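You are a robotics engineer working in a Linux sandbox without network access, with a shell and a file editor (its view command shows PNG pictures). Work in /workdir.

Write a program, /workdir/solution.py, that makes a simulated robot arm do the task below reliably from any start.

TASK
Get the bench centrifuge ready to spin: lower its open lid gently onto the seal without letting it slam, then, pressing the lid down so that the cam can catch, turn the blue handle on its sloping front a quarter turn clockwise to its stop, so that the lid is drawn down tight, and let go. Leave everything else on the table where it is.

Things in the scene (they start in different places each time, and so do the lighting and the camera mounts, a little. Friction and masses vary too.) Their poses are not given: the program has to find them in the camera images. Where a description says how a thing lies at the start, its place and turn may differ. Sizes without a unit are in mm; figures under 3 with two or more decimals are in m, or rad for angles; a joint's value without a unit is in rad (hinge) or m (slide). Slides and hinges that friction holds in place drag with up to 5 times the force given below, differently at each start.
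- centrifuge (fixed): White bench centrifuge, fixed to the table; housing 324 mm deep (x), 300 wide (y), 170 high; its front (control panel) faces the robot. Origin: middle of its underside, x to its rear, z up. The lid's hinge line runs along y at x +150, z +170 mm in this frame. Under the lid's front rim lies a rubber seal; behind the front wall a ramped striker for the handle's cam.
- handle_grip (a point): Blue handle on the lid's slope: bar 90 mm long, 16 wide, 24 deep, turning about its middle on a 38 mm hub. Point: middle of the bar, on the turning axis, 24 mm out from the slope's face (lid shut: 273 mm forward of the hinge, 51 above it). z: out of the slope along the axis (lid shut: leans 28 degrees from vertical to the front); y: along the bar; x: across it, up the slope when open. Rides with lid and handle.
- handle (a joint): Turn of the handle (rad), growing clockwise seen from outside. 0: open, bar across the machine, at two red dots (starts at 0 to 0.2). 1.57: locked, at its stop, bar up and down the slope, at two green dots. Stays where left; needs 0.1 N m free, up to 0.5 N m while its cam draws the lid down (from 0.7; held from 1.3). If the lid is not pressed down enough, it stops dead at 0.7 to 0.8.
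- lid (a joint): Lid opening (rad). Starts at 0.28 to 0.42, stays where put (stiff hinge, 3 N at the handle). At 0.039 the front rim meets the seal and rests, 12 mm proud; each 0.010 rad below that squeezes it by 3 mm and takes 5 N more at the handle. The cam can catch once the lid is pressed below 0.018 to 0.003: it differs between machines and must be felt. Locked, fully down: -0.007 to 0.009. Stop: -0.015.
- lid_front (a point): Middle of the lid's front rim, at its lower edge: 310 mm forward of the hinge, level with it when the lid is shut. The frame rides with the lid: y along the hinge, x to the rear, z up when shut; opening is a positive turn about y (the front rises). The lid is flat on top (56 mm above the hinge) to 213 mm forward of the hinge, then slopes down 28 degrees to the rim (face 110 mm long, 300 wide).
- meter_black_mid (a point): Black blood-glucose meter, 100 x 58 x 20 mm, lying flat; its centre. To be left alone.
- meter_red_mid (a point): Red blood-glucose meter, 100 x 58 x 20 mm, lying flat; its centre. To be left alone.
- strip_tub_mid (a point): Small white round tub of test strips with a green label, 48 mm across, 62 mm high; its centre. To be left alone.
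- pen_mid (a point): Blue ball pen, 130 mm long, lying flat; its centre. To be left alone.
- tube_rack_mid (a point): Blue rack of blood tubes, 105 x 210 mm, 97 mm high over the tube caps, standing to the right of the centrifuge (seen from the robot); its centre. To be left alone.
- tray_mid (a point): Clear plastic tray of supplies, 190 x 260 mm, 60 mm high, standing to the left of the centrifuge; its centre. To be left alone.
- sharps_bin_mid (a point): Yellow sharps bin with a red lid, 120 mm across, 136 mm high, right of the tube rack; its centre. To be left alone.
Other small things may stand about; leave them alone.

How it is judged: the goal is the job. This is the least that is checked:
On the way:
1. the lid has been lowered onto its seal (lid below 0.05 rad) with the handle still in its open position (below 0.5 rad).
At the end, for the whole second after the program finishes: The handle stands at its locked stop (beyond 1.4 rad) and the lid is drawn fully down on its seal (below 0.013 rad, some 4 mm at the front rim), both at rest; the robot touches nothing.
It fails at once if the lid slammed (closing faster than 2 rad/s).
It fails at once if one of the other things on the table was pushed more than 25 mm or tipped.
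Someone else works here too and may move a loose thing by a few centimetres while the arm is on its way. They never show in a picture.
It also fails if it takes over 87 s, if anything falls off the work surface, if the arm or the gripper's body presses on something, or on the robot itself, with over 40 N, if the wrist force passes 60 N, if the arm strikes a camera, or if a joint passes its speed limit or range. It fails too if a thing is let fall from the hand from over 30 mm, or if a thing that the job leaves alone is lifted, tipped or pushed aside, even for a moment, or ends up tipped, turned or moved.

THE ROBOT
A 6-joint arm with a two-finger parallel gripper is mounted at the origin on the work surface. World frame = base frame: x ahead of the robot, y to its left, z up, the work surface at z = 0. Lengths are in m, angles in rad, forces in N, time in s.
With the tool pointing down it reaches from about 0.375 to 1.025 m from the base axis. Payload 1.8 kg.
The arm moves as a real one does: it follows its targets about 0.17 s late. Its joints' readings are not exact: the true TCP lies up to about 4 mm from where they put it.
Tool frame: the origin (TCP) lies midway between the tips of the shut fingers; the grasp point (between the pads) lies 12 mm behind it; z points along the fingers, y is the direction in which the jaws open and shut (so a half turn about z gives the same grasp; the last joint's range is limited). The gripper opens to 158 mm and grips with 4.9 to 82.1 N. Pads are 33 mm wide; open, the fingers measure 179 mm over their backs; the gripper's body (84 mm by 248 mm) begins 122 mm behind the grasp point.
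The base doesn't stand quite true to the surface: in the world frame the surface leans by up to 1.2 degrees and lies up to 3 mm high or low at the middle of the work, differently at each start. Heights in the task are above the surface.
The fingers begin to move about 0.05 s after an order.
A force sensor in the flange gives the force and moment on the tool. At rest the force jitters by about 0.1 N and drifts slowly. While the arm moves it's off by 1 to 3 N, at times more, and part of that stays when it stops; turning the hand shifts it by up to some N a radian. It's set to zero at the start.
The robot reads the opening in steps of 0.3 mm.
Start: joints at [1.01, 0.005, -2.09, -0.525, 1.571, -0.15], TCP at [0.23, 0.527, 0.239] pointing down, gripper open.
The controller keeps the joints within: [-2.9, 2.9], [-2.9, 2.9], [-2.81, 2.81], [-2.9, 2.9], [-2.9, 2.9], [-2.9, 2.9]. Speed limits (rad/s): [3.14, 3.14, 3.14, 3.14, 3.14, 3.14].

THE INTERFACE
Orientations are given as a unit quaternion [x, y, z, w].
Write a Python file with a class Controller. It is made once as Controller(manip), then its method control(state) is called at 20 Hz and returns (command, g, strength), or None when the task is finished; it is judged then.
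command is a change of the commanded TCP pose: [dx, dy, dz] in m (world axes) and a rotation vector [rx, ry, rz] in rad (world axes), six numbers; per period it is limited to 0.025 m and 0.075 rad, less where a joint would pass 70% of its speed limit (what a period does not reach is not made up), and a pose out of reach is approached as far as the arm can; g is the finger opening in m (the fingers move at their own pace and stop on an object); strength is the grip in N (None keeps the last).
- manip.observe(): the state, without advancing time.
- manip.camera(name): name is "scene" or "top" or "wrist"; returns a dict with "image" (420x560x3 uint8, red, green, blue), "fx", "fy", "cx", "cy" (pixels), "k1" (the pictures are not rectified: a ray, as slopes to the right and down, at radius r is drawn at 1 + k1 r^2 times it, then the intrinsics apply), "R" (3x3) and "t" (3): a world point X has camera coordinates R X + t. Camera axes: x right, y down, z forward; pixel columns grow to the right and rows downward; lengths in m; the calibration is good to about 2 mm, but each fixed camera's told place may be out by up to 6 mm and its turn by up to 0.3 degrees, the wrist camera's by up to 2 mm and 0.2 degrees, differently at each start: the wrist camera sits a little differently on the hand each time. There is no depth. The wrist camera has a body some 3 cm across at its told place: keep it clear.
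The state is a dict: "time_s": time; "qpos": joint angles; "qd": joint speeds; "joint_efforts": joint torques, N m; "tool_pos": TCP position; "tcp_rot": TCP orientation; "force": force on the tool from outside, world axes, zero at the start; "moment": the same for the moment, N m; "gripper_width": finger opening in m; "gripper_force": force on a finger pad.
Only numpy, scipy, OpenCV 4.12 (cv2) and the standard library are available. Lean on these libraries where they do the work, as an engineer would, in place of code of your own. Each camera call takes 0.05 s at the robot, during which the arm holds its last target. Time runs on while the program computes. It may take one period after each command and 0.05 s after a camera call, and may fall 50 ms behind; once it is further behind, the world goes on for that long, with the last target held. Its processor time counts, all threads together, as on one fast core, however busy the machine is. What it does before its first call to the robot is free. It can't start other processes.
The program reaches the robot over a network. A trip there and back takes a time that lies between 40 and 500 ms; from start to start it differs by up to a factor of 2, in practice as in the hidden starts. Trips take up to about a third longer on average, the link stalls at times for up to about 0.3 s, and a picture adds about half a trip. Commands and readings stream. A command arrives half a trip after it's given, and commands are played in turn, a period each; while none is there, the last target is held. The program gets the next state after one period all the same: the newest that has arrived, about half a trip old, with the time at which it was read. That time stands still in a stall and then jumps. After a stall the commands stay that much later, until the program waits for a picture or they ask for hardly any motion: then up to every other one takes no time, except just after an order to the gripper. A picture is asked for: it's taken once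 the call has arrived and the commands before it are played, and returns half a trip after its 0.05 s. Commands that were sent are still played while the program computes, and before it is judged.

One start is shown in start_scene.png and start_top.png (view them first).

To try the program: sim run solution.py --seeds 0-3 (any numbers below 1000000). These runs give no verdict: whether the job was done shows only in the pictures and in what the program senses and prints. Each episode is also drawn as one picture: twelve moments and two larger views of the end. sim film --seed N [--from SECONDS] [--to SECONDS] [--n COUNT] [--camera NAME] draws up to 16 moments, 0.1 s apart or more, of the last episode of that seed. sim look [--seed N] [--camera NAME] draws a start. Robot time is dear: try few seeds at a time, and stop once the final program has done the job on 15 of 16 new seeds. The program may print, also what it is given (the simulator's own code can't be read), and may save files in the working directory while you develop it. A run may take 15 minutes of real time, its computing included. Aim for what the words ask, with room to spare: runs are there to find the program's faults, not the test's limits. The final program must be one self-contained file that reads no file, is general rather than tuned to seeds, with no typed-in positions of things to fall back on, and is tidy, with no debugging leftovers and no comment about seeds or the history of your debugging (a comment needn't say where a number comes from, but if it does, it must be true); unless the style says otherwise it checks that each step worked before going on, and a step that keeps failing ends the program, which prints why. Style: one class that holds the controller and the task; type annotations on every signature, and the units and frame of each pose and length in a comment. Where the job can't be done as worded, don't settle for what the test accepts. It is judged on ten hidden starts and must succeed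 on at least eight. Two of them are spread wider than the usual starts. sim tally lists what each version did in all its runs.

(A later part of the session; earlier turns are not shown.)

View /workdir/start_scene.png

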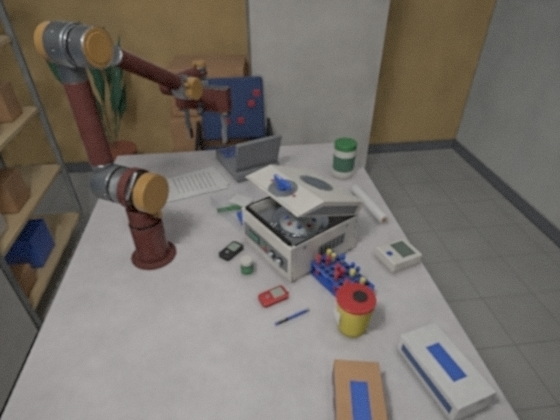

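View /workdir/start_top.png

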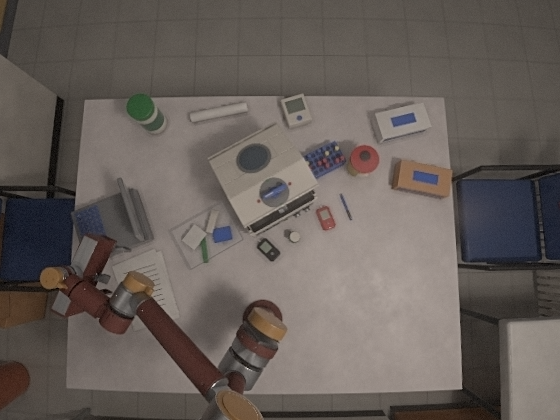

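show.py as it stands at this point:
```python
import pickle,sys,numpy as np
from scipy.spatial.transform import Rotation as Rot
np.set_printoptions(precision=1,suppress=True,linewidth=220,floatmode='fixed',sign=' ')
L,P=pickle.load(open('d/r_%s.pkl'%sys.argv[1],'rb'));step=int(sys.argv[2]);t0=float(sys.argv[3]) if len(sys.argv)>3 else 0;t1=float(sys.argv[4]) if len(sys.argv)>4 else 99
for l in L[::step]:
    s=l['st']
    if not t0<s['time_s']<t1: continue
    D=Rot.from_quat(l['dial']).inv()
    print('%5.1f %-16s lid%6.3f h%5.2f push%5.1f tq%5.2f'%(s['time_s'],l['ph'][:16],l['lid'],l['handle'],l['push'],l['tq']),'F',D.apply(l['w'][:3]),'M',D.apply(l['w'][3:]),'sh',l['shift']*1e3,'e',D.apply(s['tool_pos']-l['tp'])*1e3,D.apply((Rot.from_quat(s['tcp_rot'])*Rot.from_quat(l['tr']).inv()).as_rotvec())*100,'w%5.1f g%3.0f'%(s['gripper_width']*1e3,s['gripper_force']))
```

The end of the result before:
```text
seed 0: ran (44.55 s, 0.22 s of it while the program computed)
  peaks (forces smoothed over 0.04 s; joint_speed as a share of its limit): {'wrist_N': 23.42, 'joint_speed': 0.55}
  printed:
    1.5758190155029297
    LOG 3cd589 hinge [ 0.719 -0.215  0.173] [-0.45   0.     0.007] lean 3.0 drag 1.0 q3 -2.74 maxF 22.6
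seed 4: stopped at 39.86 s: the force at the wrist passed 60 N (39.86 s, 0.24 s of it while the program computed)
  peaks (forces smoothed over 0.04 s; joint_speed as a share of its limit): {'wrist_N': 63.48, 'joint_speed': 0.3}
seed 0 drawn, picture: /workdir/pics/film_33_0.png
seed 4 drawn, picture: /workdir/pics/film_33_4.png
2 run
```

```bash
cd /workdir; python3 show.py 3cd589 4 11; ls d/r_*
```

View /workdir/pics/film_33_4.png

```text
 11.1 _grip/_move      lid 0.365 h 0.19 push  0.0 tq-0.01 F [ 0.3 -0.3 -0.2] M [ 0.0 -0.0 -0.0] sh [ 0.0  0.0  0.0] e [ 0.3  0.2  5.4] [ 0.1 -0.1 -0.0] w 50.0 g  0
 11.3 _grip/_move      lid 0.365 h 0.19 push -0.4 tq-0.00 F [-0.3 -0.5 -0.3] M [ 0.0 -0.0 -0.0] sh [ 0.0  0.0  0.0] e [  0.4   0.3  10.5] [ 0.1 -0.1 -0.0] w 50.0 g  0
 11.5 _grip/_move      lid 0.365 h 0.19 push -0.6 tq-0.01 F [ 0.1 -0.4 -0.8] M [ 0.0 -0.0 -0.0] sh [ 0.0  0.0  0.0] e [  0.2   0.3  13.6] [ 0.1 -0.1 -0.0] w 50.0 g  0
 11.7 _grip/_move      lid 0.365 h 0.19 push  0.0 tq-0.01 F [ 0.3 -0.4 -0.2] M [ 0.1 -0.0 -0.0] sh [ 0.0  0.0  0.0] e [  0.2   0.3  14.7] [ 0.1 -0.0 -0.0] w 50.0 g  0
 11.9 _grip/_move      lid 0.365 h 0.19 push  0.1 tq-0.01 F [ 0.4 -0.2 -0.3] M [ 0.1 -0.0 -0.0] sh [ 0.0  0.0  0.0] e [  0.2   0.3  14.1] [ 0.1 -0.0 -0.0] w 50.0 g  0
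 12.1 _grip/_move      lid 0.365 h 0.19 push -0.3 tq-0.01 F [ 0.4 -0.2 -0.7] M [ 0.0 -0.0 -0.0] sh [ 0.0  0.0  0.0] e [  0.2   0.3  10.9] [ 0.1 -0.0 -0.0] w 50.0 g  0
 12.3 _grip/_settle/_h lid 0.365 h 0.19 push -0.6 tq-0.01 F [-0.3 -0.1 -0.5] M [ 0.1 -0.0 -0.0] sh [ 0.0  0.0  0.0] e [ 0.2  0.4  5.3] [ 0.1 -0.0 -0.0] w 50.0 g  0
 12.5 _grip/_settle/_h lid 0.365 h 0.19 push -0.4 tq-0.01 F [-0.1  0.1 -0.5] M [ 0.1 -0.0 -0.0] sh [ 0.0  0.0  0.0] e [ 0.1  0.4  1.8] [ 0.1 -0.0 -0.0] w 50.0 g  0
 12.7 _grip/_settle    lid 0.365 h 0.19 push -0.1 tq-0.02 F [ 0.3  0.2 -0.3] M [ 0.1 -0.0 -0.0] sh [ 0.0  0.0  0.0] e [ 0.3  0.4  1.0] [ 0.1 -0.1 -0.0] w 50.0 g  0
 12.9 _grip/_follow    lid 0.365 h 0.19 push -0.1 tq-0.01 F [ 0.4  0.2 -0.4] M [ 0.1 -0.0 -0.0] sh [ 0.0  0.0  0.0] e [ 0.2  0.4  0.9] [ 0.1 -0.1 -0.0] w 50.0 g  0
 13.1 _grip/_follow    lid 0.365 h 0.19 push  0.2 tq 0.00 F [ 0.3 -0.2 -0.0] M [-0.0 -0.0  0.0] sh [ 0.0  0.0  0.0] e [ 0.2  0.4  0.9] [ 0.1 -0.1 -0.0] w 50.0 g  0
 13.3 _grip/_follow    lid 0.365 h 0.19 push -0.6 tq 0.02 F [-3.7 -0.0  2.3] M [-0.1  0.9  0.0] sh [-0.0  0.0  0.0] e [-0.5  0.6  0.5] [ 0.1  0.0  0.1] w 16.6 g 10
 13.5 _grip/_follow    lid 0.365 h 0.19 push -0.4 tq 0.01 F [-7.4 -0.7  5.5] M [-0.1  1.9  0.0] sh [-0.2 -0.0  0.2] e [-0.3  0.6  0.4] [ 0.1  0.1  0.1] w 16.6 g 10
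 13.7 _grip/_follow    lid 0.365 h 0.19 push -0.5 tq 0.01 F [-7.4 -0.9  5.4] M [-0.1  1.9  0.0] sh [-0.4 -0.0  0.3] e [-0.1  0.6  0.3] [ 0.1  0.1  0.1] w 16.6 g 10
 13.9 _grip/_follow    lid 0.365 h 0.19 push -0.5 tq 0.01 F [-7.5 -0.9  5.5] M [-0.1  1.9  0.0] sh [-0.6 -0.1  0.5] e [ 0.1  0.6  0.1] [ 0.1  0.1  0.1] w 16.6 g 10
 14.1 _grip/_follow    lid 0.365 h 0.19 push -0.4 tq 0.01 F [-7.3 -0.9  5.4] M [-0.1  1.9  0.0] sh [-0.8 -0.1  0.6] e [ 0.3  0.6 -0.1] [ 0.1  0.1  0.1] w 16.6 g 10
 14.3 _grip/_follow    lid 0.365 h 0.19 push -0.5 tq 0.01 F [-7.5 -0.6  5.4] M [-0.1  1.9  0.0] sh [-1.0 -0.1  0.8] e [ 0.5  0.7 -0.2] [ 0.1  0.1  0.1] w 16.6 g 10
 14.5 _grip/_follow    lid 0.365 h 0.19 push -0.4 tq 0.01 F [-7.5 -0.7  5.5] M [-0.1  1.9  0.0] sh [-1.2 -0.1  0.9] e [ 0.7  0.7 -0.4] [ 0.1  0.1  0.1] w 16.6 g 10
 14.7 _grip/_follow    lid 0.365 h 0.19 push -0.2 tq 0.01 F [-7.3 -0.8  5.6] M [-0.2  1.9  0.0] sh [-1.4 -0.1  1.1] e [ 0.9  0.7 -0.5] [ 0.1  0.1  0.1] w 16.6 g 10
 14.9 _grip/_follow    lid 0.365 h 0.19 push  0.3 tq 0.01 F [-7.1 -0.7  6.2] M [-0.1  1.9  0.0] sh [-1.5 -0.2  1.2] e [ 1.1  0.7 -0.7] [ 0.1  0.0  0.1] w 16.6 g 10
 15.1 _grip/_follow    lid 0.365 h 0.19 push  0.2 tq 0.06 F [-6.4 -0.8  5.4] M [-0.1  1.5  0.1] sh [-1.7 -0.2  1.4] e [ 1.4  0.7 -0.8] [ 0.1  0.0  0.1] w 16.0 g 70
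 15.3 _grip/_follow    lid 0.365 h 0.19 push  0.1 tq 0.12 F [-6.0 -0.6  5.0] M [-0.1  1.1  0.1] sh [-1.9 -0.2  1.5] e [ 1.5  0.7 -1.0] [ 0.1  0.0  0.1] w 16.0 g 70
 15.5 _grip/_follow    lid 0.365 h 0.19 push -0.1 tq 0.12 F [-6.1 -0.7  4.7] M [-0.1  1.1  0.1] sh [-2.0 -0.2  1.7] e [ 1.7  0.7 -1.1] [ 0.1  0.0  0.1] w 16.0 g 70
 15.7 _grip/_follow    lid 0.365 h 0.19 push  0.1 tq 0.12 F [-5.9 -0.9  4.9] M [-0.1  1.1  0.1] sh [-2.2 -0.2  1.8] e [ 1.8  0.8 -1.2] [ 0.1  0.0  0.1] w 16.0 g 70
 15.9 _lower_lid/_foll lid 0.365 h 0.19 push -0.5 tq 0.14 F [-4.8 -0.6  3.3] M [-0.1  0.8  0.1] sh [-2.3 -0.3  1.9] e [ 2.0  0.8 -1.3] [ 0.1 -0.0  0.1] w 16.0 g 70
 16.1 _lower_lid/_foll lid 0.361 h 0.19 push -2.6 tq 0.24 F [ 4.6  0.4 -7.0] M [ 0.3 -2.0  0.2] sh [-2.3 -0.3  1.9] e [ 2.3  0.8 -0.3] [ 0.2  0.2  0.1] w 16.0 g 70
 16.3 _lower_lid/_foll lid 0.354 h 0.19 push -3.3 tq 0.33 F [ 11.4   1.1 -13.4] M [ 0.5 -4.1  0.3] sh [-2.0 -0.2  1.6] e [ 3.1  0.7  1.6] [ 0.2  0.9  0.1] w 16.0 g 70
 16.5 _lower_lid/_foll lid 0.342 h 0.19 push -1.3 tq 0.37 F [ 16.1   1.6 -14.7] M [ 0.7 -5.5  0.4] sh [-1.5 -0.2  1.2] e [ 4.6  0.7  4.4] [ 0.3  1.5  0.0] w 16.0 g 69
 16.7 _lower_lid/_foll lid 0.330 h 0.19 push  1.4 tq 0.30 F [13.2  2.3 -8.8] M [ 0.6 -4.2  0.3] sh [-1.1 -0.1  0.9] e [ 5.6  0.6  6.4] [ 0.3  1.8  0.1] w 16.0 g 69
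 16.9 _lower_lid/_foll lid 0.318 h 0.19 push  2.0 tq 0.24 F [ 9.5  2.4 -5.0] M [ 0.6 -3.0  0.2] sh [-0.8 -0.1  0.7] e [ 5.3  0.5  6.5] [ 0.4  2.1  0.0] w 16.0 g 69
 17.1 _lower_lid/_foll lid 0.306 h 0.19 push  2.6 tq 0.20 F [ 5.2  2.0 -0.8] M [ 0.6 -1.8  0.2] sh [-0.7 -0.0  0.6] e [ 5.0  0.5  6.4] [ 0.4  2.2  0.1] w 16.0 g 69
 17.3 _lower_lid/_foll lid 0.294 h 0.19 push  2.3 tq 0.20 F [ 3.7  1.9  0.0] M [ 0.5 -1.4  0.2] sh [-0.7  0.0  0.5] e [ 4.8  0.5  6.3] [ 0.3  2.2  0.0] w 16.0 g 69
 17.5 _lower_lid/_foll lid 0.282 h 0.19 push  1.9 tq 0.22 F [ 4.3  1.7 -1.0] M [ 0.6 -1.6  0.2] sh [-0.6  0.1  0.5] e [ 4.5  0.4  6.1] [ 0.2  2.2  0.0] w 16.0 g 69
 17.7 _lower_lid/_foll lid 0.270 h 0.19 push  1.4 tq 0.23 F [ 3.7  2.3 -1.2] M [ 0.7 -1.6  0.2] sh [-0.5  0.1  0.4] e [ 4.3  0.4  6.1] [ 0.2  2.2  0.0] w 16.0 g 70
 17.9 _lower_lid/_foll lid 0.258 h 0.19 push  2.1 tq 0.22 F [ 3.3  2.9 -0.0] M [ 0.7 -1.4  0.2] sh [-0.5  0.2  0.4] e [ 4.2  0.3  6.1] [ 0.2  2.3  0.0] w 16.0 g 70
 18.1 _lower_lid/_foll lid 0.246 h 0.19 push  2.9 tq 0.21 F [ 2.4  3.0  1.8] M [ 0.7 -1.0  0.2] sh [-0.5  0.2  0.4] e [ 4.0  0.3  5.9] [ 0.1  2.3  0.0] w 16.0 g 70
 18.3 _lower_lid/_foll lid 0.234 h 0.19 push  2.5 tq 0.18 F [ 0.4  2.2  2.9] M [ 0.6 -0.4  0.2] sh [-0.5  0.3  0.4] e [ 4.0  0.3  5.9] [ 0.1  2.4  0.0] w 16.0 g 70
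 18.5 _lower_lid/_foll lid 0.222 h 0.19 push  3.0 tq 0.16 F [-1.6  2.3  5.2] M [ 0.5  0.2  0.2] sh [-0.5  0.3  0.4] e [ 3.8  0.2  5.6] [ 0.1  2.4  0.0] w 16.0 g 70
 18.7 _lower_lid/_foll lid 0.210 h 0.19 push  2.4 tq 0.13 F [-3.9  2.5  6.2] M [ 0.5  0.7  0.1] sh [-0.6  0.4  0.5] e [ 3.8  0.2  5.3] [ 0.1  2.4  0.0] w 16.0 g 70
 18.9 _lower_lid/_foll lid 0.198 h 0.19 push  2.5 tq 0.12 F [-3.5  2.3  6.0] M [ 0.5  0.7  0.1] sh [-0.8  0.5  0.6] e [ 4.1  0.1  5.5] [ 0.1  2.4  0.0] w 16.0 g 70
 19.1 _lower_lid/_foll lid 0.186 h 0.19 push  2.5 tq 0.14 F [-2.7  2.0  5.4] M [ 0.5  0.5  0.1] sh [-0.9  0.5  0.7] e [ 4.1  0.1  5.4] [ 0.1  2.3 -0.0] w 16.0 g 70
 19.3 _lower_lid/_foll lid 0.174 h 0.19 push  2.2 tq 0.14 F [-3.1  2.6  5.3] M [ 0.5  0.6  0.1] sh [-1.0  0.6  0.8] e [ 4.3  0.0  5.4] [ 0.1  2.3 -0.0] w 16.0 g 70
 19.5 _lower_lid/_foll lid 0.162 h 0.19 push  1.9 tq 0.14 F [-2.8  2.0  4.7] M [ 0.4  0.5  0.1] sh [-1.1  0.6  0.9] e [ 4.4 -0.0  5.5] [ 0.1  2.2 -0.0] w 16.0 g 70
 19.7 _lower_lid/_foll lid 0.150 h 0.19 push  2.4 tq 0.15 F [-2.0  2.7  4.6] M [ 0.4  0.3  0.2] sh [-1.2  0.7  1.0] e [ 4.6 -0.1  5.6] [ 0.1  2.2 -0.0] w 16.0 g 70
 19.9 _lower_lid/_foll lid 0.138 h 0.19 push  1.9 tq 0.17 F [-1.3  1.8  3.4] M [ 0.4  0.1  0.2] sh [-1.3  0.7  1.0] e [ 4.8 -0.1  5.8] [ 0.1  2.2 -0.0] w 16.0 g 69
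 20.1 _lower_lid/_foll lid 0.126 h 0.19 push  1.7 tq 0.19 F [ 0.8  2.1  1.5] M [ 0.4 -0.4  0.2] sh [-1.3  0.8  1.0] e [ 5.2 -0.1  6.4] [ 0.1  2.0 -0.0] w 16.0 g 69
 20.3 _lower_lid/_foll lid 0.114 h 0.19 push  1.0 tq 0.24 F [ 3.9  2.2 -1.9] M [ 0.4 -1.2  0.2] sh [-1.2  0.8  1.0] e [ 5.7 -0.2  7.4] [ 0.1  1.8 -0.1] w 16.0 g 69
 20.5 _lower_lid/_foll lid 0.102 h 0.19 push  0.4 tq 0.26 F [ 6.1  1.9 -4.4] M [ 0.4 -1.7  0.3] sh [-1.1  0.9  0.9] e [ 5.9 -0.2  7.9] [ 0.1  1.7 -0.1] w 16.0 g 69
 20.7 _lower_lid/_foll lid 0.090 h 0.19 push  0.1 tq 0.24 F [ 5.0  2.3 -3.9] M [ 0.4 -1.4  0.2] sh [-1.0  0.9  0.8] e [ 5.6 -0.3  7.8] [ 0.1  1.7 -0.1] w 16.0 g 69
 20.9 _lower_lid/_foll lid 0.078 h 0.19 push  0.7 tq 0.21 F [ 2.5  1.4 -1.1] M [ 0.2 -0.8  0.2] sh [-0.9  1.0  0.7] e [ 4.9 -0.3  7.1] [ 0.0  2.0 -0.0] w 16.0 g 69
 21.1 _lower_lid/_foll lid 0.066 h 0.19 push  1.5 tq 0.18 F [-0.6  1.0  2.4] M [-0.0 -0.0  0.2] sh [-0.9  1.0  0.7] e [ 4.0 -0.2  5.9] [-0.0  2.2 -0.0] w 16.0 g 70
 21.3 _lock/_follow    lid 0.063 h 0.19 push  2.2 tq 0.14 F [-3.1  0.4  5.3] M [-0.2  0.6  0.1] sh [-1.0  1.0  0.8] e [ 2.2 -0.2  3.4] [-0.0  1.4 -0.0] w 16.0 g 70
 21.5 _lock/_follow    lid 0.060 h 0.19 push  1.9 tq 0.12 F [-3.8  0.7  5.6] M [-0.3  0.7  0.1] sh [-1.1  1.0  0.9] e [ 1.0 -0.2  1.7] [-0.0  0.8 -0.0] w 16.0 g 70
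 21.7 _lock/_follow    lid 0.057 h 0.19 push  1.3 tq 0.12 F [-3.7  0.7  4.7] M [-0.3  0.7  0.1] sh [-1.2  1.0  1.0] e [ 1.0 -0.3  1.5] [-0.0  0.6 -0.0] w 16.0 g 70
 21.9 _lock/_follow    lid 0.054 h 0.19 push  1.8 tq 0.13 F [-2.8  0.9  4.5] M [-0.2  0.5  0.1] sh [-1.3  1.0  1.1] e [ 1.3 -0.3  1.7] [-0.0  0.6 -0.0] w 16.0 g 70
 22.1 _lock/_follow    lid 0.051 h 0.19 push  1.8 tq 0.14 F [-2.5  0.5  4.3] M [-0.3  0.5  0.1] sh [-1.4  1.1  1.1] e [ 1.5 -0.3  1.7] [-0.0  0.5 -0.0] w 16.0 g 70
 22.1 _lock/_follow    lid 0.048 h 0.19 push  1.2 tq 0.15 F [-3.1  0.3  4.0] M [-0.3  0.4  0.1] sh [-1.5  1.1  1.2] e [ 2.0 -0.3  2.2] [-0.0  0.8 -0.0] w 16.0 g 70
 22.5 _lock/_follow    lid 0.045 h 0.19 push  1.4 tq 0.15 F [-2.0  0.3  3.5] M [-0.4  0.3  0.1] sh [-1.6  1.1  1.3] e [ 1.9 -0.3  2.1] [-0.0  0.6 -0.0] w 16.0 g 70
 22.7 _lock/_follow    lid 0.042 h 0.19 push  1.4 tq 0.16 F [-1.4 -0.5  2.9] M [-0.5  0.2  0.2] sh [-1.6  1.1  1.3] e [ 2.2 -0.3  2.3] [-0.0  0.6 -0.0] w 16.0 g 70
 22.9 _lock/_follow    lid 0.039 h 0.19 push  1.2 tq 0.17 F [-0.7 -0.0  2.2] M [-0.5 -0.0  0.2] sh [-1.7  1.1  1.3] e [ 2.3 -0.3  2.4] [-0.0  0.6 -0.0] w 16.0 g 69
 23.1 _lock/_follow    lid 0.036 h 0.19 push  2.5 tq 0.18 F [-0.1 -1.3  3.3] M [-0.7 -0.1  0.2] sh [-1.7  1.1  1.4] e [ 2.5 -0.2  2.6] [-0.0  0.5 -0.0] w 16.0 g 69
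 23.3 _lock/_follow    lid 0.033 h 0.19 push  3.0 tq 0.19 F [-0.4 -1.3  4.2] M [-0.8 -0.1  0.2] sh [-1.7  1.0  1.4] e [ 2.6 -0.2  2.7] [-0.0  0.5 -0.0] w 16.0 g 69
 23.5 _lock/_follow    lid 0.030 h 0.19 push  4.3 tq 0.19 F [ 0.0 -1.6  5.5] M [-0.9 -0.1  0.2] sh [-1.8  1.0  1.4] e [ 2.7 -0.2  2.7] [-0.0  0.5 -0.0] w 16.0 g 69
 23.7 _lock/_follow    lid 0.027 h 0.19 push  5.4 tq 0.20 F [-0.1 -2.4  7.0] M [-1.0  0.0  0.2] sh [-1.9  1.0  1.5] e [ 2.9 -0.1  2.8] [-0.0  0.5 -0.0] w 16.0 g 69
 23.9 _lock/_follow    lid 0.024 h 0.19 push  6.4 tq 0.20 F [-0.5 -2.6  8.6] M [-1.1  0.2  0.2] sh [-2.0  0.9  1.6] e [ 3.1 -0.0  2.9] [-0.0  0.4 -0.0] w 16.0 g 69
 24.1 _lock/_follow    lid 0.021 h 0.19 push  6.4 tq 0.19 F [-1.2 -2.7  9.2] M [-1.2  0.4  0.2] sh [-2.1  0.8  1.7] e [ 3.5  0.0  3.1] [ 0.0  0.5 -0.0] w 16.0 g 69
 24.3 _lock/_follow    lid 0.018 h 0.19 push  7.0 tq 0.19 F [-1.0 -2.9  9.8] M [-1.3  0.4  0.2] sh [-2.2  0.7  1.8] e [ 3.7  0.1  3.1] [ 0.0  0.3 -0.0] w 16.0 g 69
 24.5 _lock/_follow    lid 0.015 h 0.19 push  8.8 tq 0.20 F [-0.7 -3.2 11.8] M [-1.4  0.5  0.2] sh [-2.4  0.7  1.9] e [ 4.1  0.2  3.3] [ 0.1  0.3 -0.0] w 16.0 g 69
 24.7 _lock/_follow    lid 0.012 h 0.19 push  9.1 tq 0.20 F [-1.1 -2.9 12.6] M [-1.4  0.5  0.2] sh [-2.6  0.6  2.1] e [ 4.5  0.3  3.4] [ 0.1  0.2 -0.0] w 16.0 g 69
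 24.9 _lock/_follow    lid 0.009 h 0.19 push  9.6 tq 0.21 F [-1.0 -3.0 13.1] M [-1.4  0.5  0.2] sh [-2.7  0.5  2.2] e [ 4.9  0.4  3.6] [ 0.1  0.2 -0.1] w 16.0 g 69
 25.1 _lock/_follow    lid 0.006 h 0.19 push 10.2 tq 0.20 F [-0.1 -3.0 13.2] M [-1.4  0.5  0.2] sh [-2.9  0.4  2.4] e [ 5.3  0.4  3.7] [ 0.1  0.1 -0.1] w 16.0 g 69
 25.3 _lock/_follow    lid 0.003 h 0.19 push 10.5 tq 0.21 F [ 0.2 -2.8 13.4] M [-1.4  0.4  0.2] sh [-3.1  0.3  2.5] e [ 5.7  0.5  3.9] [ 0.1  0.0 -0.1] w 16.0 g 69
 25.5 _lock/_follow    lid 0.000 h 0.19 push 11.0 tq 0.20 F [ 0.9 -2.5 13.3] M [-1.3  0.3  0.2] sh [-3.3  0.3  2.6] e [ 6.2  0.6  4.1] [ 0.2 -0.1 -0.1] w 16.0 g 69
 25.7 _lock/_follow    lid-0.003 h 0.19 push 11.8 tq 0.21 F [ 1.7 -2.6 13.8] M [-1.3  0.2  0.2] sh [-3.4  0.2  2.8] e [ 6.5  0.6  4.3] [ 0.2 -0.2 -0.1] w 16.0 g 69
 25.9 _lock/_follow    lid-0.006 h 0.19 push 12.8 tq 0.21 F [ 2.3 -2.4 14.5] M [-1.3  0.1  0.2] sh [-3.6  0.2  2.9] e [ 6.9  0.7  4.5] [ 0.2 -0.2 -0.1] w 16.0 g 69
 26.1 _lock/_follow    lid-0.009 h 0.19 push 13.3 tq 0.21 F [ 2.8 -2.2 14.9] M [-1.3  0.0  0.2] sh [-3.7  0.1  3.0] e [ 7.3  0.7  4.7] [ 0.2 -0.3 -0.1] w 16.0 g 69
 26.3 _lock/_follow    lid-0.012 h 0.19 push 13.5 tq 0.21 F [ 2.9 -2.3 15.0] M [-1.3 -0.0  0.2] sh [-3.8  0.0  3.1] e [ 7.8  0.8  4.9] [ 0.2 -0.4 -0.1] w 16.0 g 69
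 26.5 _lock/_follow    lid-0.015 h 0.19 push 14.0 tq 0.22 F [ 3.2 -2.3 15.4] M [-1.3 -0.1  0.2] sh [-4.0 -0.0  3.2] e [ 8.2  0.9  5.1] [ 0.2 -0.5 -0.1] w 16.0 g 69
 26.7 _lock/_follow    lid-0.018 h 0.19 push 14.5 tq 0.21 F [ 3.3 -2.3 16.0] M [-1.3 -0.1  0.2] sh [-4.1 -0.1  3.3] e [ 8.6  0.9  5.3] [ 0.3 -0.6 -0.1] w 16.0 g 69
 26.9 _lock/_follow    lid-0.021 h 0.19 push 15.2 tq 0.22 F [ 3.6 -2.3 16.6] M [-1.3 -0.1  0.2] sh [-4.3 -0.1  3.5] e [ 9.1  1.0  5.5] [ 0.3 -0.7 -0.1] w 16.0 g 69
 26.9 _lock/_follow    lid-0.024 h 0.19 push 15.2 tq 0.23 F [ 3.6 -2.2 16.6] M [-1.3 -0.2  0.2] sh [-4.5 -0.2  3.6] e [ 9.7  1.0  6.0] [ 0.3 -0.4 -0.1] w 16.0 g 69
 27.3 _lock/_follow    lid-0.027 h 0.19 push 16.4 tq 0.22 F [ 4.2 -1.3 17.7] M [-1.3 -0.3  0.2] sh [-4.6 -0.2  3.7] e [ 9.9  1.1  5.9] [ 0.3 -0.9 -0.1] w 16.0 g 69
 27.5 _lock/_follow    lid-0.030 h 0.19 push 17.0 tq 0.22 F [ 4.4 -1.1 18.4] M [-1.2 -0.4  0.2] sh [-4.8 -0.3  3.9] e [ 10.4   1.1   6.0] [ 0.3 -1.0 -0.1] w 15.7 g 69
 27.7 _lock/_follow    lid-0.032 h 0.19 push 18.1 tq 0.23 F [ 4.3 -1.1 19.8] M [-1.3 -0.3  0.2] sh [-5.0 -0.3  4.0] e [ 10.8   1.1   6.1] [ 0.3 -1.2 -0.1] w 15.7 g 70
 27.9 _lock/_follow    lid-0.032 h 0.19 push 18.8 tq 0.25 F [ 4.5 -1.3 20.5] M [-1.3 -0.4  0.3] sh [-5.2 -0.3  4.2] e [ 10.7   1.1   5.6] [ 0.3 -1.6 -0.0] w 15.7 g 70
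 28.1 _lock/_follow    lid-0.032 h 0.19 push 19.4 tq 0.25 F [ 4.6 -1.0 21.1] M [-1.3 -0.4  0.2] sh [-5.4 -0.4  4.3] e [ 10.6   1.1   5.1] [ 0.3 -2.0 -0.0] w 15.7 g 70
 28.3 _lock/_follow    lid-0.032 h 0.19 push 18.9 tq 0.26 F [ 6.0 -0.8 19.4] M [-1.2 -0.8  0.3] sh [-5.5 -0.4  4.5] e [ 10.7   1.2   4.9] [ 0.3 -2.1 -0.0] w 15.7 g 70
 28.4 _lock/_follow    lid-0.032 h 0.19 push 18.1 tq 0.29 F [ 7.7 -0.6 17.0] M [-1.1 -1.3  0.3] sh [-5.6 -0.4  4.5] e [ 10.8   1.2   4.8] [ 0.3 -2.2 -0.0] w 15.7 g 70
 28.7 _lock/_follow    lid-0.032 h 0.20 push 17.9 tq 0.30 F [ 8.3 -0.5 16.2] M [-1.1 -1.5  0.3] sh [-5.7 -0.4  4.6] e [ 10.8   1.2   4.8] [ 0.3 -2.2  1.2] w 15.7 g 70
 28.9 _lock/_follow    lid-0.032 h 0.25 push 17.6 tq 0.30 F [ 9.0 -0.5 15.3] M [-1.1 -1.7  0.3] sh [-5.8 -0.4  4.6] e [ 10.9   1.2   4.7] [ 0.3 -2.2  6.2] w 15.7 g 70
 29.1 _lock/_follow    lid-0.032 h 0.30 push 17.9 tq 0.34 F [ 9.8 -0.4 15.1] M [-1.0 -1.8  0.3] sh [-5.8 -0.4  4.7] e [ 10.9   1.1   4.7] [ 0.1 -2.3  9.2] w 15.7 g 70
 29.3 _lock/_follow    lid-0.032 h 0.35 push 17.8 tq 0.34 F [10.2 -1.4 14.7] M [-1.1 -1.8  0.3] sh [-5.8 -0.4  4.7] e [ 11.0   1.1   4.7] [-0.1 -2.4  9.7] w 15.7 g 70
 29.5 _lock/_follow    lid-0.032 h 0.40 push 16.2 tq 0.39 F [11.5 -2.6 11.5] M [-1.5 -2.3  0.4] sh [-5.8 -0.5  4.7] e [ 11.0   1.2   4.7] [-0.4 -2.5  9.9] w 15.7 g 70
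 29.7 _lock/_follow    lid-0.032 h 0.45 push 14.6 tq 0.41 F [14.0 -3.2  7.5] M [-1.6 -3.1  0.4] sh [-5.7 -0.6  4.6] e [ 10.9   1.2   4.8] [-0.4 -2.5 10.0] w 15.7 g 70
 29.9 _lock/_follow    lid-0.032 h 0.50 push 15.0 tq 0.41 F [15.2 -2.4  7.1] M [-1.6 -3.4  0.4] sh [-5.6 -0.6  4.5] e [ 10.8   1.2   5.0] [-0.5 -2.5 10.2] w 15.7 g 70
 30.1 _lock/_follow    lid-0.032 h 0.55 push 15.8 tq 0.40 F [15.9 -3.0  7.5] M [-1.6 -3.4  0.4] sh [-5.4 -0.7  4.4] e [ 10.8   1.2   5.1] [-0.5 -2.6 10.4] w 15.7 g 70
 30.1 _lock/_follow    lid-0.032 h 0.60 push 16.7 tq 0.40 F [15.7 -3.1  8.8] M [-1.7 -3.4  0.4] sh [-5.3 -0.8  4.2] e [ 10.6   1.2   5.2] [-0.5 -2.6 14.4] w 15.7 g 70
 30.5 _lock/_follow    lid-0.032 h 0.65 push 18.2 tq 0.37 F [14.3 -2.8 11.9] M [-1.8 -2.8  0.4] sh [-5.2 -0.9  4.2] e [ 10.6   1.2   5.2] [-0.5 -2.6 11.9] w 15.7 g 70
 30.7 _lock/_follow    lid-0.032 h 0.70 push 19.4 tq 0.36 F [12.8 -3.4 14.6] M [-1.8 -2.5  0.4] sh [-5.1 -0.9  4.1] e [ 10.7   1.2   5.2] [-0.6 -2.6 12.8] w 15.7 g 70
 30.9 _lock/_follow    lid-0.032 h 0.75 push 20.7 tq 0.34 F [11.7 -3.3 17.2] M [-1.9 -2.1  0.3] sh [-5.1 -1.0  4.2] e [ 10.7   1.2   5.1] [-0.6 -2.6 12.8] w 15.7 g 70
 31.1 _lock/_follow    lid-0.032 h 0.80 push 20.6 tq 0.33 F [10.3 -3.7 18.1] M [-2.0 -1.7  0.3] sh [-5.2 -1.1  4.2] e [ 10.7   1.2   5.0] [-0.6 -2.6 12.8] w 15.7 g 70
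 31.3 _lock/_follow    lid-0.032 h 0.85 push 20.4 tq 0.32 F [ 9.3 -3.1 18.8] M [-2.0 -1.4  0.3] sh [-5.3 -1.2  4.3] e [ 10.9   1.3   4.9] [-0.6 -2.6 12.8] w 15.7 g 70
 31.5 _lock/_follow    lid-0.032 h 0.90 push 20.6 tq 0.31 F [ 7.9 -3.8 20.1] M [-2.1 -1.1  0.3] sh [-5.4 -1.3  4.4] e [ 11.0   1.3   4.8] [-0.6 -2.6 12.8] w 15.7 g 70
 31.7 _lock/_follow    lid-0.032 h 0.95 push 20.8 tq 0.30 F [ 8.8 -3.6 19.6] M [-2.1 -1.3  0.3] sh [-5.5 -1.3  4.4] e [ 11.2   1.3   4.7] [-0.6 -2.5 12.8] w 15.7 g 70
 31.8 _lock/_follow    lid-0.032 h 1.00 push 21.0 tq 0.30 F [ 9.9 -3.1 19.0] M [-2.0 -1.5  0.3] sh [-5.6 -1.4  4.5] e [ 11.3   1.3   4.6] [-0.7 -2.5 15.5] w 15.7 g 70
 32.1 _lock/_follow    lid-0.032 h 1.05 push 20.8 tq 0.30 F [11.3 -2.8 17.6] M [-2.0 -1.9  0.3] sh [-5.7 -1.5  4.6] e [ 11.3   1.3   4.6] [-0.6 -2.5 12.8] w 15.7 g 70
 32.3 _lock/_follow    lid-0.032 h 1.10 push 20.6 tq 0.28 F [12.4 -3.0 16.5] M [-1.9 -2.3  0.3] sh [-5.7 -1.6  4.6] e [ 11.3   1.3   4.6] [-0.6 -2.4 13.1] w 15.7 g 70
 32.5 _lock/_follow    lid-0.032 h 1.15 push 21.4 tq 0.27 F [13.6 -2.7 16.5] M [-1.9 -2.6  0.3] sh [-5.7 -1.6  4.6] e [ 11.3   1.2   4.5] [-0.6 -2.3 13.2] w 15.7 g 70
 32.7 _lock/_follow    lid-0.032 h 1.20 push 21.3 tq 0.26 F [14.9 -2.9 15.4] M [-1.9 -2.9  0.3] sh [-5.7 -1.7  4.6] e [ 11.2   1.2   4.5] [-0.6 -2.3 13.2] w 15.7 g 70
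 32.9 _lock/_follow    lid-0.032 h 1.25 push 20.5 tq 0.24 F [15.1 -2.8 14.1] M [-1.9 -3.0  0.2] sh [-5.6 -1.7  4.5] e [ 11.2   1.2   4.6] [-0.7 -2.3 13.6] w 15.7 g 70
 33.1 _lock/_follow    lid-0.032 h 1.30 push 19.2 tq 0.22 F [16.1 -2.1 11.7] M [-1.9 -3.2  0.2] sh [-5.5 -1.8  4.5] e [ 11.1   1.2   4.7] [-0.7 -2.2 13.2] w 15.7 g 70
 33.3 _lock/_follow    lid-0.032 h 1.35 push 17.3 tq 0.19 F [17.8 -1.7  7.9] M [-1.8 -3.5  0.2] sh [-5.4 -1.8  4.3] e [ 10.9   1.1   4.8] [-0.6 -2.2 13.2] w 15.7 g 70
 33.5 _lock/_follow    lid-0.032 h 1.40 push 15.0 tq 0.17 F [18.5 -1.7  4.4] M [-1.8 -3.9  0.2] sh [-5.2 -1.9  4.2] e [ 10.7   1.1   5.1] [-0.6 -2.2 13.1] w 15.7 g 70
 33.7 _lock/_follow    lid-0.032 h 1.45 push 12.7 tq 0.16 F [19.2 -1.3  0.8] M [-1.8 -4.1  0.2] sh [-4.9 -1.9  3.9] e [ 10.5   1.0   5.5] [-0.6 -2.2 13.1] w 15.7 g 70
 33.9 _lock/_follow    lid-0.032 h 1.47 push 13.8 tq 0.15 F [19.1 -2.2  2.4] M [-1.8 -3.8  0.2] sh [-4.6 -2.0  3.7] e [ 10.3   1.1   5.9] [-0.6 -2.3 10.1] w 16.0 g 70
 34.1 _lock/_follow    lid-0.032 h 1.49 push 16.2 tq 0.17 F [15.8 -2.9  8.0] M [-1.9 -3.0  0.2] sh [-4.4 -2.0  3.5] e [ 10.2   1.1   6.0] [-0.6 -2.3  7.2] w 16.0 g 70
 34.3 _lock/_follow    lid-0.032 h 1.51 push 19.2 tq 0.21 F [12.8 -3.6 14.3] M [-2.0 -2.0  0.2] sh [-4.3 -2.1  3.5] e [ 10.1   1.2   5.9] [-0.6 -2.4  5.8] w 16.0 g 70
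 34.5 _lock/_follow    lid-0.032 h 1.53 push 20.8 tq 0.22 F [11.2 -4.0 17.7] M [-2.1 -1.5  0.2] sh [-4.3 -2.2  3.5] e [ 10.0   1.3   5.6] [-0.6 -2.3  5.7] w 16.0 g 70
 34.7 _lock/_follow    lid-0.032 h 1.55 push 21.5 tq 0.23 F [ 9.8 -3.9 19.7] M [-2.1 -1.2  0.2] sh [-4.4 -2.3  3.5] e [ 9.9  1.3  5.4] [-0.6 -2.3  5.7] w 16.0 g 70
 34.9 _lock/_follow    lid-0.032 h 1.57 push 21.6 tq 0.23 F [ 9.7 -3.7 19.9] M [-2.1 -1.1  0.2] sh [-4.5 -2.4  3.6] e [ 10.0   1.4   5.3] [-0.6 -2.3  5.7] w 16.0 g 70
 35.1 _lock/_follow    lid-0.032 h 1.59 push 20.5 tq 0.23 F [ 9.8 -3.9 18.5] M [-2.0 -1.2  0.2] sh [-4.6 -2.5  3.7] e [ 10.1   1.5   5.3] [-0.6 -2.3  5.8] w 16.0 g 70
 35.3 _lock/_follow    lid-0.032 h 1.61 push 19.9 tq 0.23 F [10.5 -3.9 17.2] M [-2.0 -1.4  0.2] sh [-4.6 -2.6  3.7] e [ 10.1   1.5   5.2] [-0.6 -2.2  5.7] w 16.0 g 70
 35.5 _lock/_follow    lid-0.032 h 1.63 push 19.3 tq 0.20 F [11.6 -3.8 15.4] M [-2.0 -1.7  0.2] sh [-4.7 -2.7  3.8] e [ 10.1   1.6   5.3] [-0.5 -2.2  5.7] w 16.0 g 70
 35.7 _lock/_follow    lid-0.032 h 1.65 push 18.4 tq 0.63 F [12.7 -3.4 13.3] M [-2.0 -2.0  0.6] sh [-4.6 -2.8  3.7] e [ 10.1   1.6   5.3] [-0.5 -2.2  6.2] w 16.0 g 71
 35.9 _lock/_follow    lid-0.032 h 1.67 push 17.6 tq 1.26 F [12.9 -3.4 12.2] M [-2.0 -2.2  1.3] sh [-4.6 -2.8  3.7] e [ 10.0   1.7   5.3] [-0.5 -2.3  6.8] w 16.0 g 71
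 36.1 _lock/_follow    lid-0.032 h 1.67 push 17.7 tq 1.81 F [14.0 -3.5 11.5] M [-2.0 -2.4  1.8] sh [-4.5 -2.9  3.7] e [ 10.0   1.7   5.4] [-0.5 -2.3  5.2] w 16.0 g 72
 36.3 _lock/_follow    lid-0.032 h 1.67 push 17.1 tq 2.22 F [13.6 -3.3 11.0] M [-2.0 -2.4  2.2] sh [-4.5 -3.0  3.6] e [ 9.8  1.9  5.4] [-0.5 -2.3  3.4] w 16.3 g 72
 36.5 _lock/_follow    lid-0.032 h 1.67 push 17.2 tq 2.44 F [12.7 -3.6 11.9] M [-2.0 -2.2  2.4] sh [-4.4 -3.1  3.6] e [ 9.8  2.0  5.4] [-0.4 -2.3  1.9] w 16.3 g 73
 36.7 _lock/_follow    lid-0.032 h 1.65 push 17.8 tq 2.50 F [11.7 -3.6 13.5] M [-2.0 -2.0  2.5] sh [-4.4 -3.2  3.6] e [ 9.8  2.0  5.4] [-0.4 -2.3  0.2] w 16.6 g 73
 36.9 _lock/_follow    lid-0.032 h 1.63 push 18.3 tq 2.41 F [11.8 -3.4 14.0] M [-2.0 -1.9  2.4] sh [-4.4 -3.2  3.5] e [ 9.8  2.1  5.4] [-0.3 -2.4 -0.8] w 16.3 g 72
 37.1 _lock/_follow    lid-0.030 h 1.63 push 18.7 tq 2.00 F [11.8 -3.2 14.5] M [-2.0 -1.8  2.0] sh [-4.4 -3.3  3.5] e [ 9.4  2.2  5.0] [-0.3 -2.6  0.4] w 16.3 g 72
 37.3 _lock/_follow    lid-0.028 h 1.63 push 19.2 tq 1.65 F [11.9 -3.6 15.0] M [-2.0 -1.8  1.7] sh [-4.4 -3.4  3.5] e [ 9.1  2.2  4.6] [-0.3 -2.9  1.2] w 16.0 g 71
 37.5 _lock/_follow    lid-0.026 h 1.63 push 21.2 tq 1.51 F [14.4 -3.4 15.6] M [-1.9 -2.5  1.5] sh [-4.4 -3.4  3.5] e [ 8.5  2.3  4.0] [-0.2 -2.8  1.3] w 16.0 g 71
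 37.7 _lock/_follow    lid-0.024 h 1.63 push 18.2 tq 1.43 F [18.0 -2.9  8.9] M [-1.8 -3.7  1.4] sh [-4.3 -3.5  3.4] e [ 8.0  2.4  3.7] [-0.2 -2.7  1.4] w 16.0 g 71
 37.9 _lock/_follow    lid-0.022 h 1.63 push 15.5 tq 1.41 F [19.4 -2.8  4.3] M [-1.7 -4.3  1.4] sh [-4.0 -3.6  3.3] e [ 7.6  2.5  3.7] [-0.2 -2.6  1.4] w 16.0 g 71
 38.1 _lock/_follow    lid-0.020 h 1.63 push 15.0 tq 1.43 F [18.7 -2.1  4.1] M [-1.6 -4.2  1.4] sh [-3.8 -3.7  3.0] e [ 7.1  2.6  3.6] [-0.2 -2.5  1.4] w 16.0 g 71
 38.3 _lock/_follow    lid-0.018 h 1.63 push 14.7 tq 1.45 F [18.0 -2.0  4.4] M [-1.5 -4.0  1.4] sh [-3.5 -3.7  2.8] e [ 6.6  2.6  3.4] [-0.2 -2.5  1.4] w 16.0 g 71
 38.5 _lock/_follow    lid-0.016 h 1.63 push 15.0 tq 1.46 F [17.1 -1.9  5.5] M [-1.5 -3.7  1.5] sh [-3.3 -3.8  2.7] e [ 6.2  2.7  3.3] [-0.1 -2.4  1.4] w 16.0 g 71
 38.7 _lock/_follow    lid-0.014 h 1.63 push 14.8 tq 1.47 F [15.6 -1.8  6.5] M [-1.5 -3.5  1.5] sh [-3.1 -3.8  2.5] e [ 5.8  2.7  3.1] [-0.1 -2.3  1.4] w 16.0 g 71
 38.9 _lock/_follow    lid-0.012 h 1.63 push 14.6 tq 1.49 F [14.6 -1.9  7.0] M [-1.5 -3.2  1.5] sh [-3.0 -3.9  2.4] e [ 5.4  2.8  2.9] [-0.1 -2.2  1.4] w 16.0 g 71
 39.1 _lock/_follow    lid-0.010 h 1.63 push 14.4 tq 1.51 F [13.7 -1.5  7.5] M [-1.5 -3.1  1.5] sh [-2.8 -3.9  2.3] e [ 5.1  2.8  2.7] [-0.1 -2.2  1.5] w 16.0 g 71
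 39.3 _lock/_follow    lid-0.008 h 1.63 push 13.9 tq 1.52 F [12.6 -1.5  7.8] M [-1.4 -3.0  1.5] sh [-2.7 -4.0  2.2] e [ 4.8  2.9  2.6] [-0.1 -2.1  1.5] w 16.0 g 71
 39.5 _lock/_follow    lid-0.006 h 1.63 push 13.8 tq 1.53 F [12.3 -1.5  7.8] M [-1.4 -2.9  1.5] sh [-2.7 -4.0  2.1] e [ 4.6  2.9  2.4] [-0.1 -2.1  1.5] w 16.0 g 71
 39.7 _lock/_follow    lid-0.004 h 1.63 push 12.7 tq 1.53 F [12.6 -1.3  6.1] M [-1.4 -3.1  1.5] sh [-2.6 -4.0  2.1] e [ 4.2  3.0  2.2] [-0.1 -2.0  1.5] w 16.0 g 71
 39.9 _lock/_follow    lid-0.002 h 1.63 push 10.6 tq 1.54 F [13.5 -1.0  2.7] M [-1.3 -3.5  1.5] sh [-2.4 -4.1  1.9] e [ 3.7  3.0  1.9] [-0.0 -1.8  1.5] w 16.0 g 71
 40.1 _let_go/_hold    lid-0.002 h 1.63 push  8.1 tq 1.55 F [13.9 -1.0 -0.7] M [-1.3 -3.9  1.5] sh [-2.4 -4.1  1.9] e [ 3.7  3.0  1.9] [-0.0 -1.5  1.5] w 16.0 g 71
 40.3 _let_go/_hold    lid-0.002 h 1.63 push  5.5 tq 0.27 F [ 3.3  1.6  4.4] M [ 0.1 -0.7  0.3] sh [-2.4 -4.1  1.9] e [-1.5  5.8 -0.4] [ 0.9  0.0  0.5] w 45.3 g  0
 40.5 _let_go/_hold    lid-0.002 h 1.63 push  1.0 tq 0.06 F [-0.1 -0.0  1.3] M [-0.1  0.1  0.1] sh [-2.4 -4.1  1.9] e [-2.3  2.9 -0.4] [ 0.4  0.3  0.2] w 50.0 g  0
 40.7 _let_go/_hold    lid-0.002 h 1.63 push  0.8 tq 0.06 F [-0.1  0.2  1.1] M [-0.1  0.1  0.1] sh [-2.4 -4.1  1.9] e [-0.7  0.8  0.3] [ 0.1  0.0 -0.1] w 50.0 g  0
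 40.9 _let_go/_move    lid-0.002 h 1.63 push  0.9 tq 0.06 F [-0.5 -0.0  1.6] M [-0.1  0.1  0.1] sh [-2.4 -4.1  1.9] e [ 0.1  0.3 -7.9] [-0.0 -0.1 -0.2] w 50.0 g  0
 41.1 _let_go/_move    lid-0.002 h 1.63 push  0.6 tq 0.06 F [-0.6 -0.0  1.3] M [-0.1  0.1  0.1] sh [-2.4 -4.1  1.9] e [ -0.3   0.0 -25.6] [-0.1  0.1 -0.1] w 50.0 g  0
 41.3 _let_go/_move    lid-0.002 h 1.63 push  0.3 tq 0.04 F [ 0.3  0.0  0.2] M [-0.1  0.1  0.0] sh [-2.4 -4.1  1.9] e [  0.0  -0.1 -33.7] [-0.1  0.0 -0.1] w 50.0 g  0
 41.5 _let_go/_move    lid-0.002 h 1.63 push  0.1 tq 0.05 F [-0.1 -0.2  0.2] M [-0.1  0.1  0.1] sh [-2.4 -4.1  1.9] e [  0.4  -0.3 -26.0] [-0.1 -0.2 -0.1] w 50.0 g  0
 41.7 _let_go/_move    lid-0.002 h 1.63 push  0.8 tq 0.05 F [-0.0 -0.5  1.1] M [-0.1  0.1  0.1] sh [-2.4 -4.1  1.9] e [ -5.7   2.0 -16.5] [ 0.8 -7.7 -1.7] w 50.0 g  0
 41.9 _let_go/_move    lid-0.002 h 1.63 push  0.9 tq 0.04 F [-0.3 -0.5  1.3] M [-0.1  0.1  0.0] sh [-2.4 -4.1  1.9] e [-23.9   8.1 -31.3] [  2.9 -25.8  -5.8] w 68.7 g  0
 42.1 _let_go/_settle/ lid-0.002 h 1.63 push -1.8 tq 0.08 F [-1.8 -0.3 -0.8] M [-0.1  0.2  0.1] sh [-2.4 -4.1  1.9] e [-19.9   6.5 -26.0] [  2.3 -21.0  -4.7] w129.4 g  0
 42.3 _let_go/_settle/ lid-0.002 h 1.63 push  0.8 tq 0.12 F [ 1.5 -0.5 -0.2] M [-0.2 -0.2  0.1] sh [-2.4 -4.1  1.9] e [ 0.3  0.6 -3.0] [ 0.4 -6.4 -1.6] w149.8 g  0
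 42.5 _let_go/_settle  lid-0.002 h 1.63 push -0.3 tq 0.15 F [ 0.4 -0.9 -0.8] M [-0.2 -0.3  0.2] sh [-2.4 -4.1  1.9] e [ 1.2 -1.6  1.7] [-0.2 -1.3 -0.6] w150.1 g  0
 42.7 _let_go/_settle  lid-0.002 h 1.63 push -1.4 tq 0.15 F [-0.6 -1.0 -1.3] M [-0.2 -0.3  0.2] sh [-2.4 -4.1  1.9] e [ 0.2 -1.6  0.8] [-0.2 -0.3 -0.4] w150.1 g  0
 42.9                  lid-0.002 h 1.63 push -1.3 tq 0.15 F [-0.4 -0.7 -1.3] M [-0.2 -0.3  0.1] sh [-2.4 -4.1  1.9] e [ 0.3 -0.3  0.7] [-0.1 -0.1 -0.1] w150.1 g  0
d/r_3cd589.pkl
```

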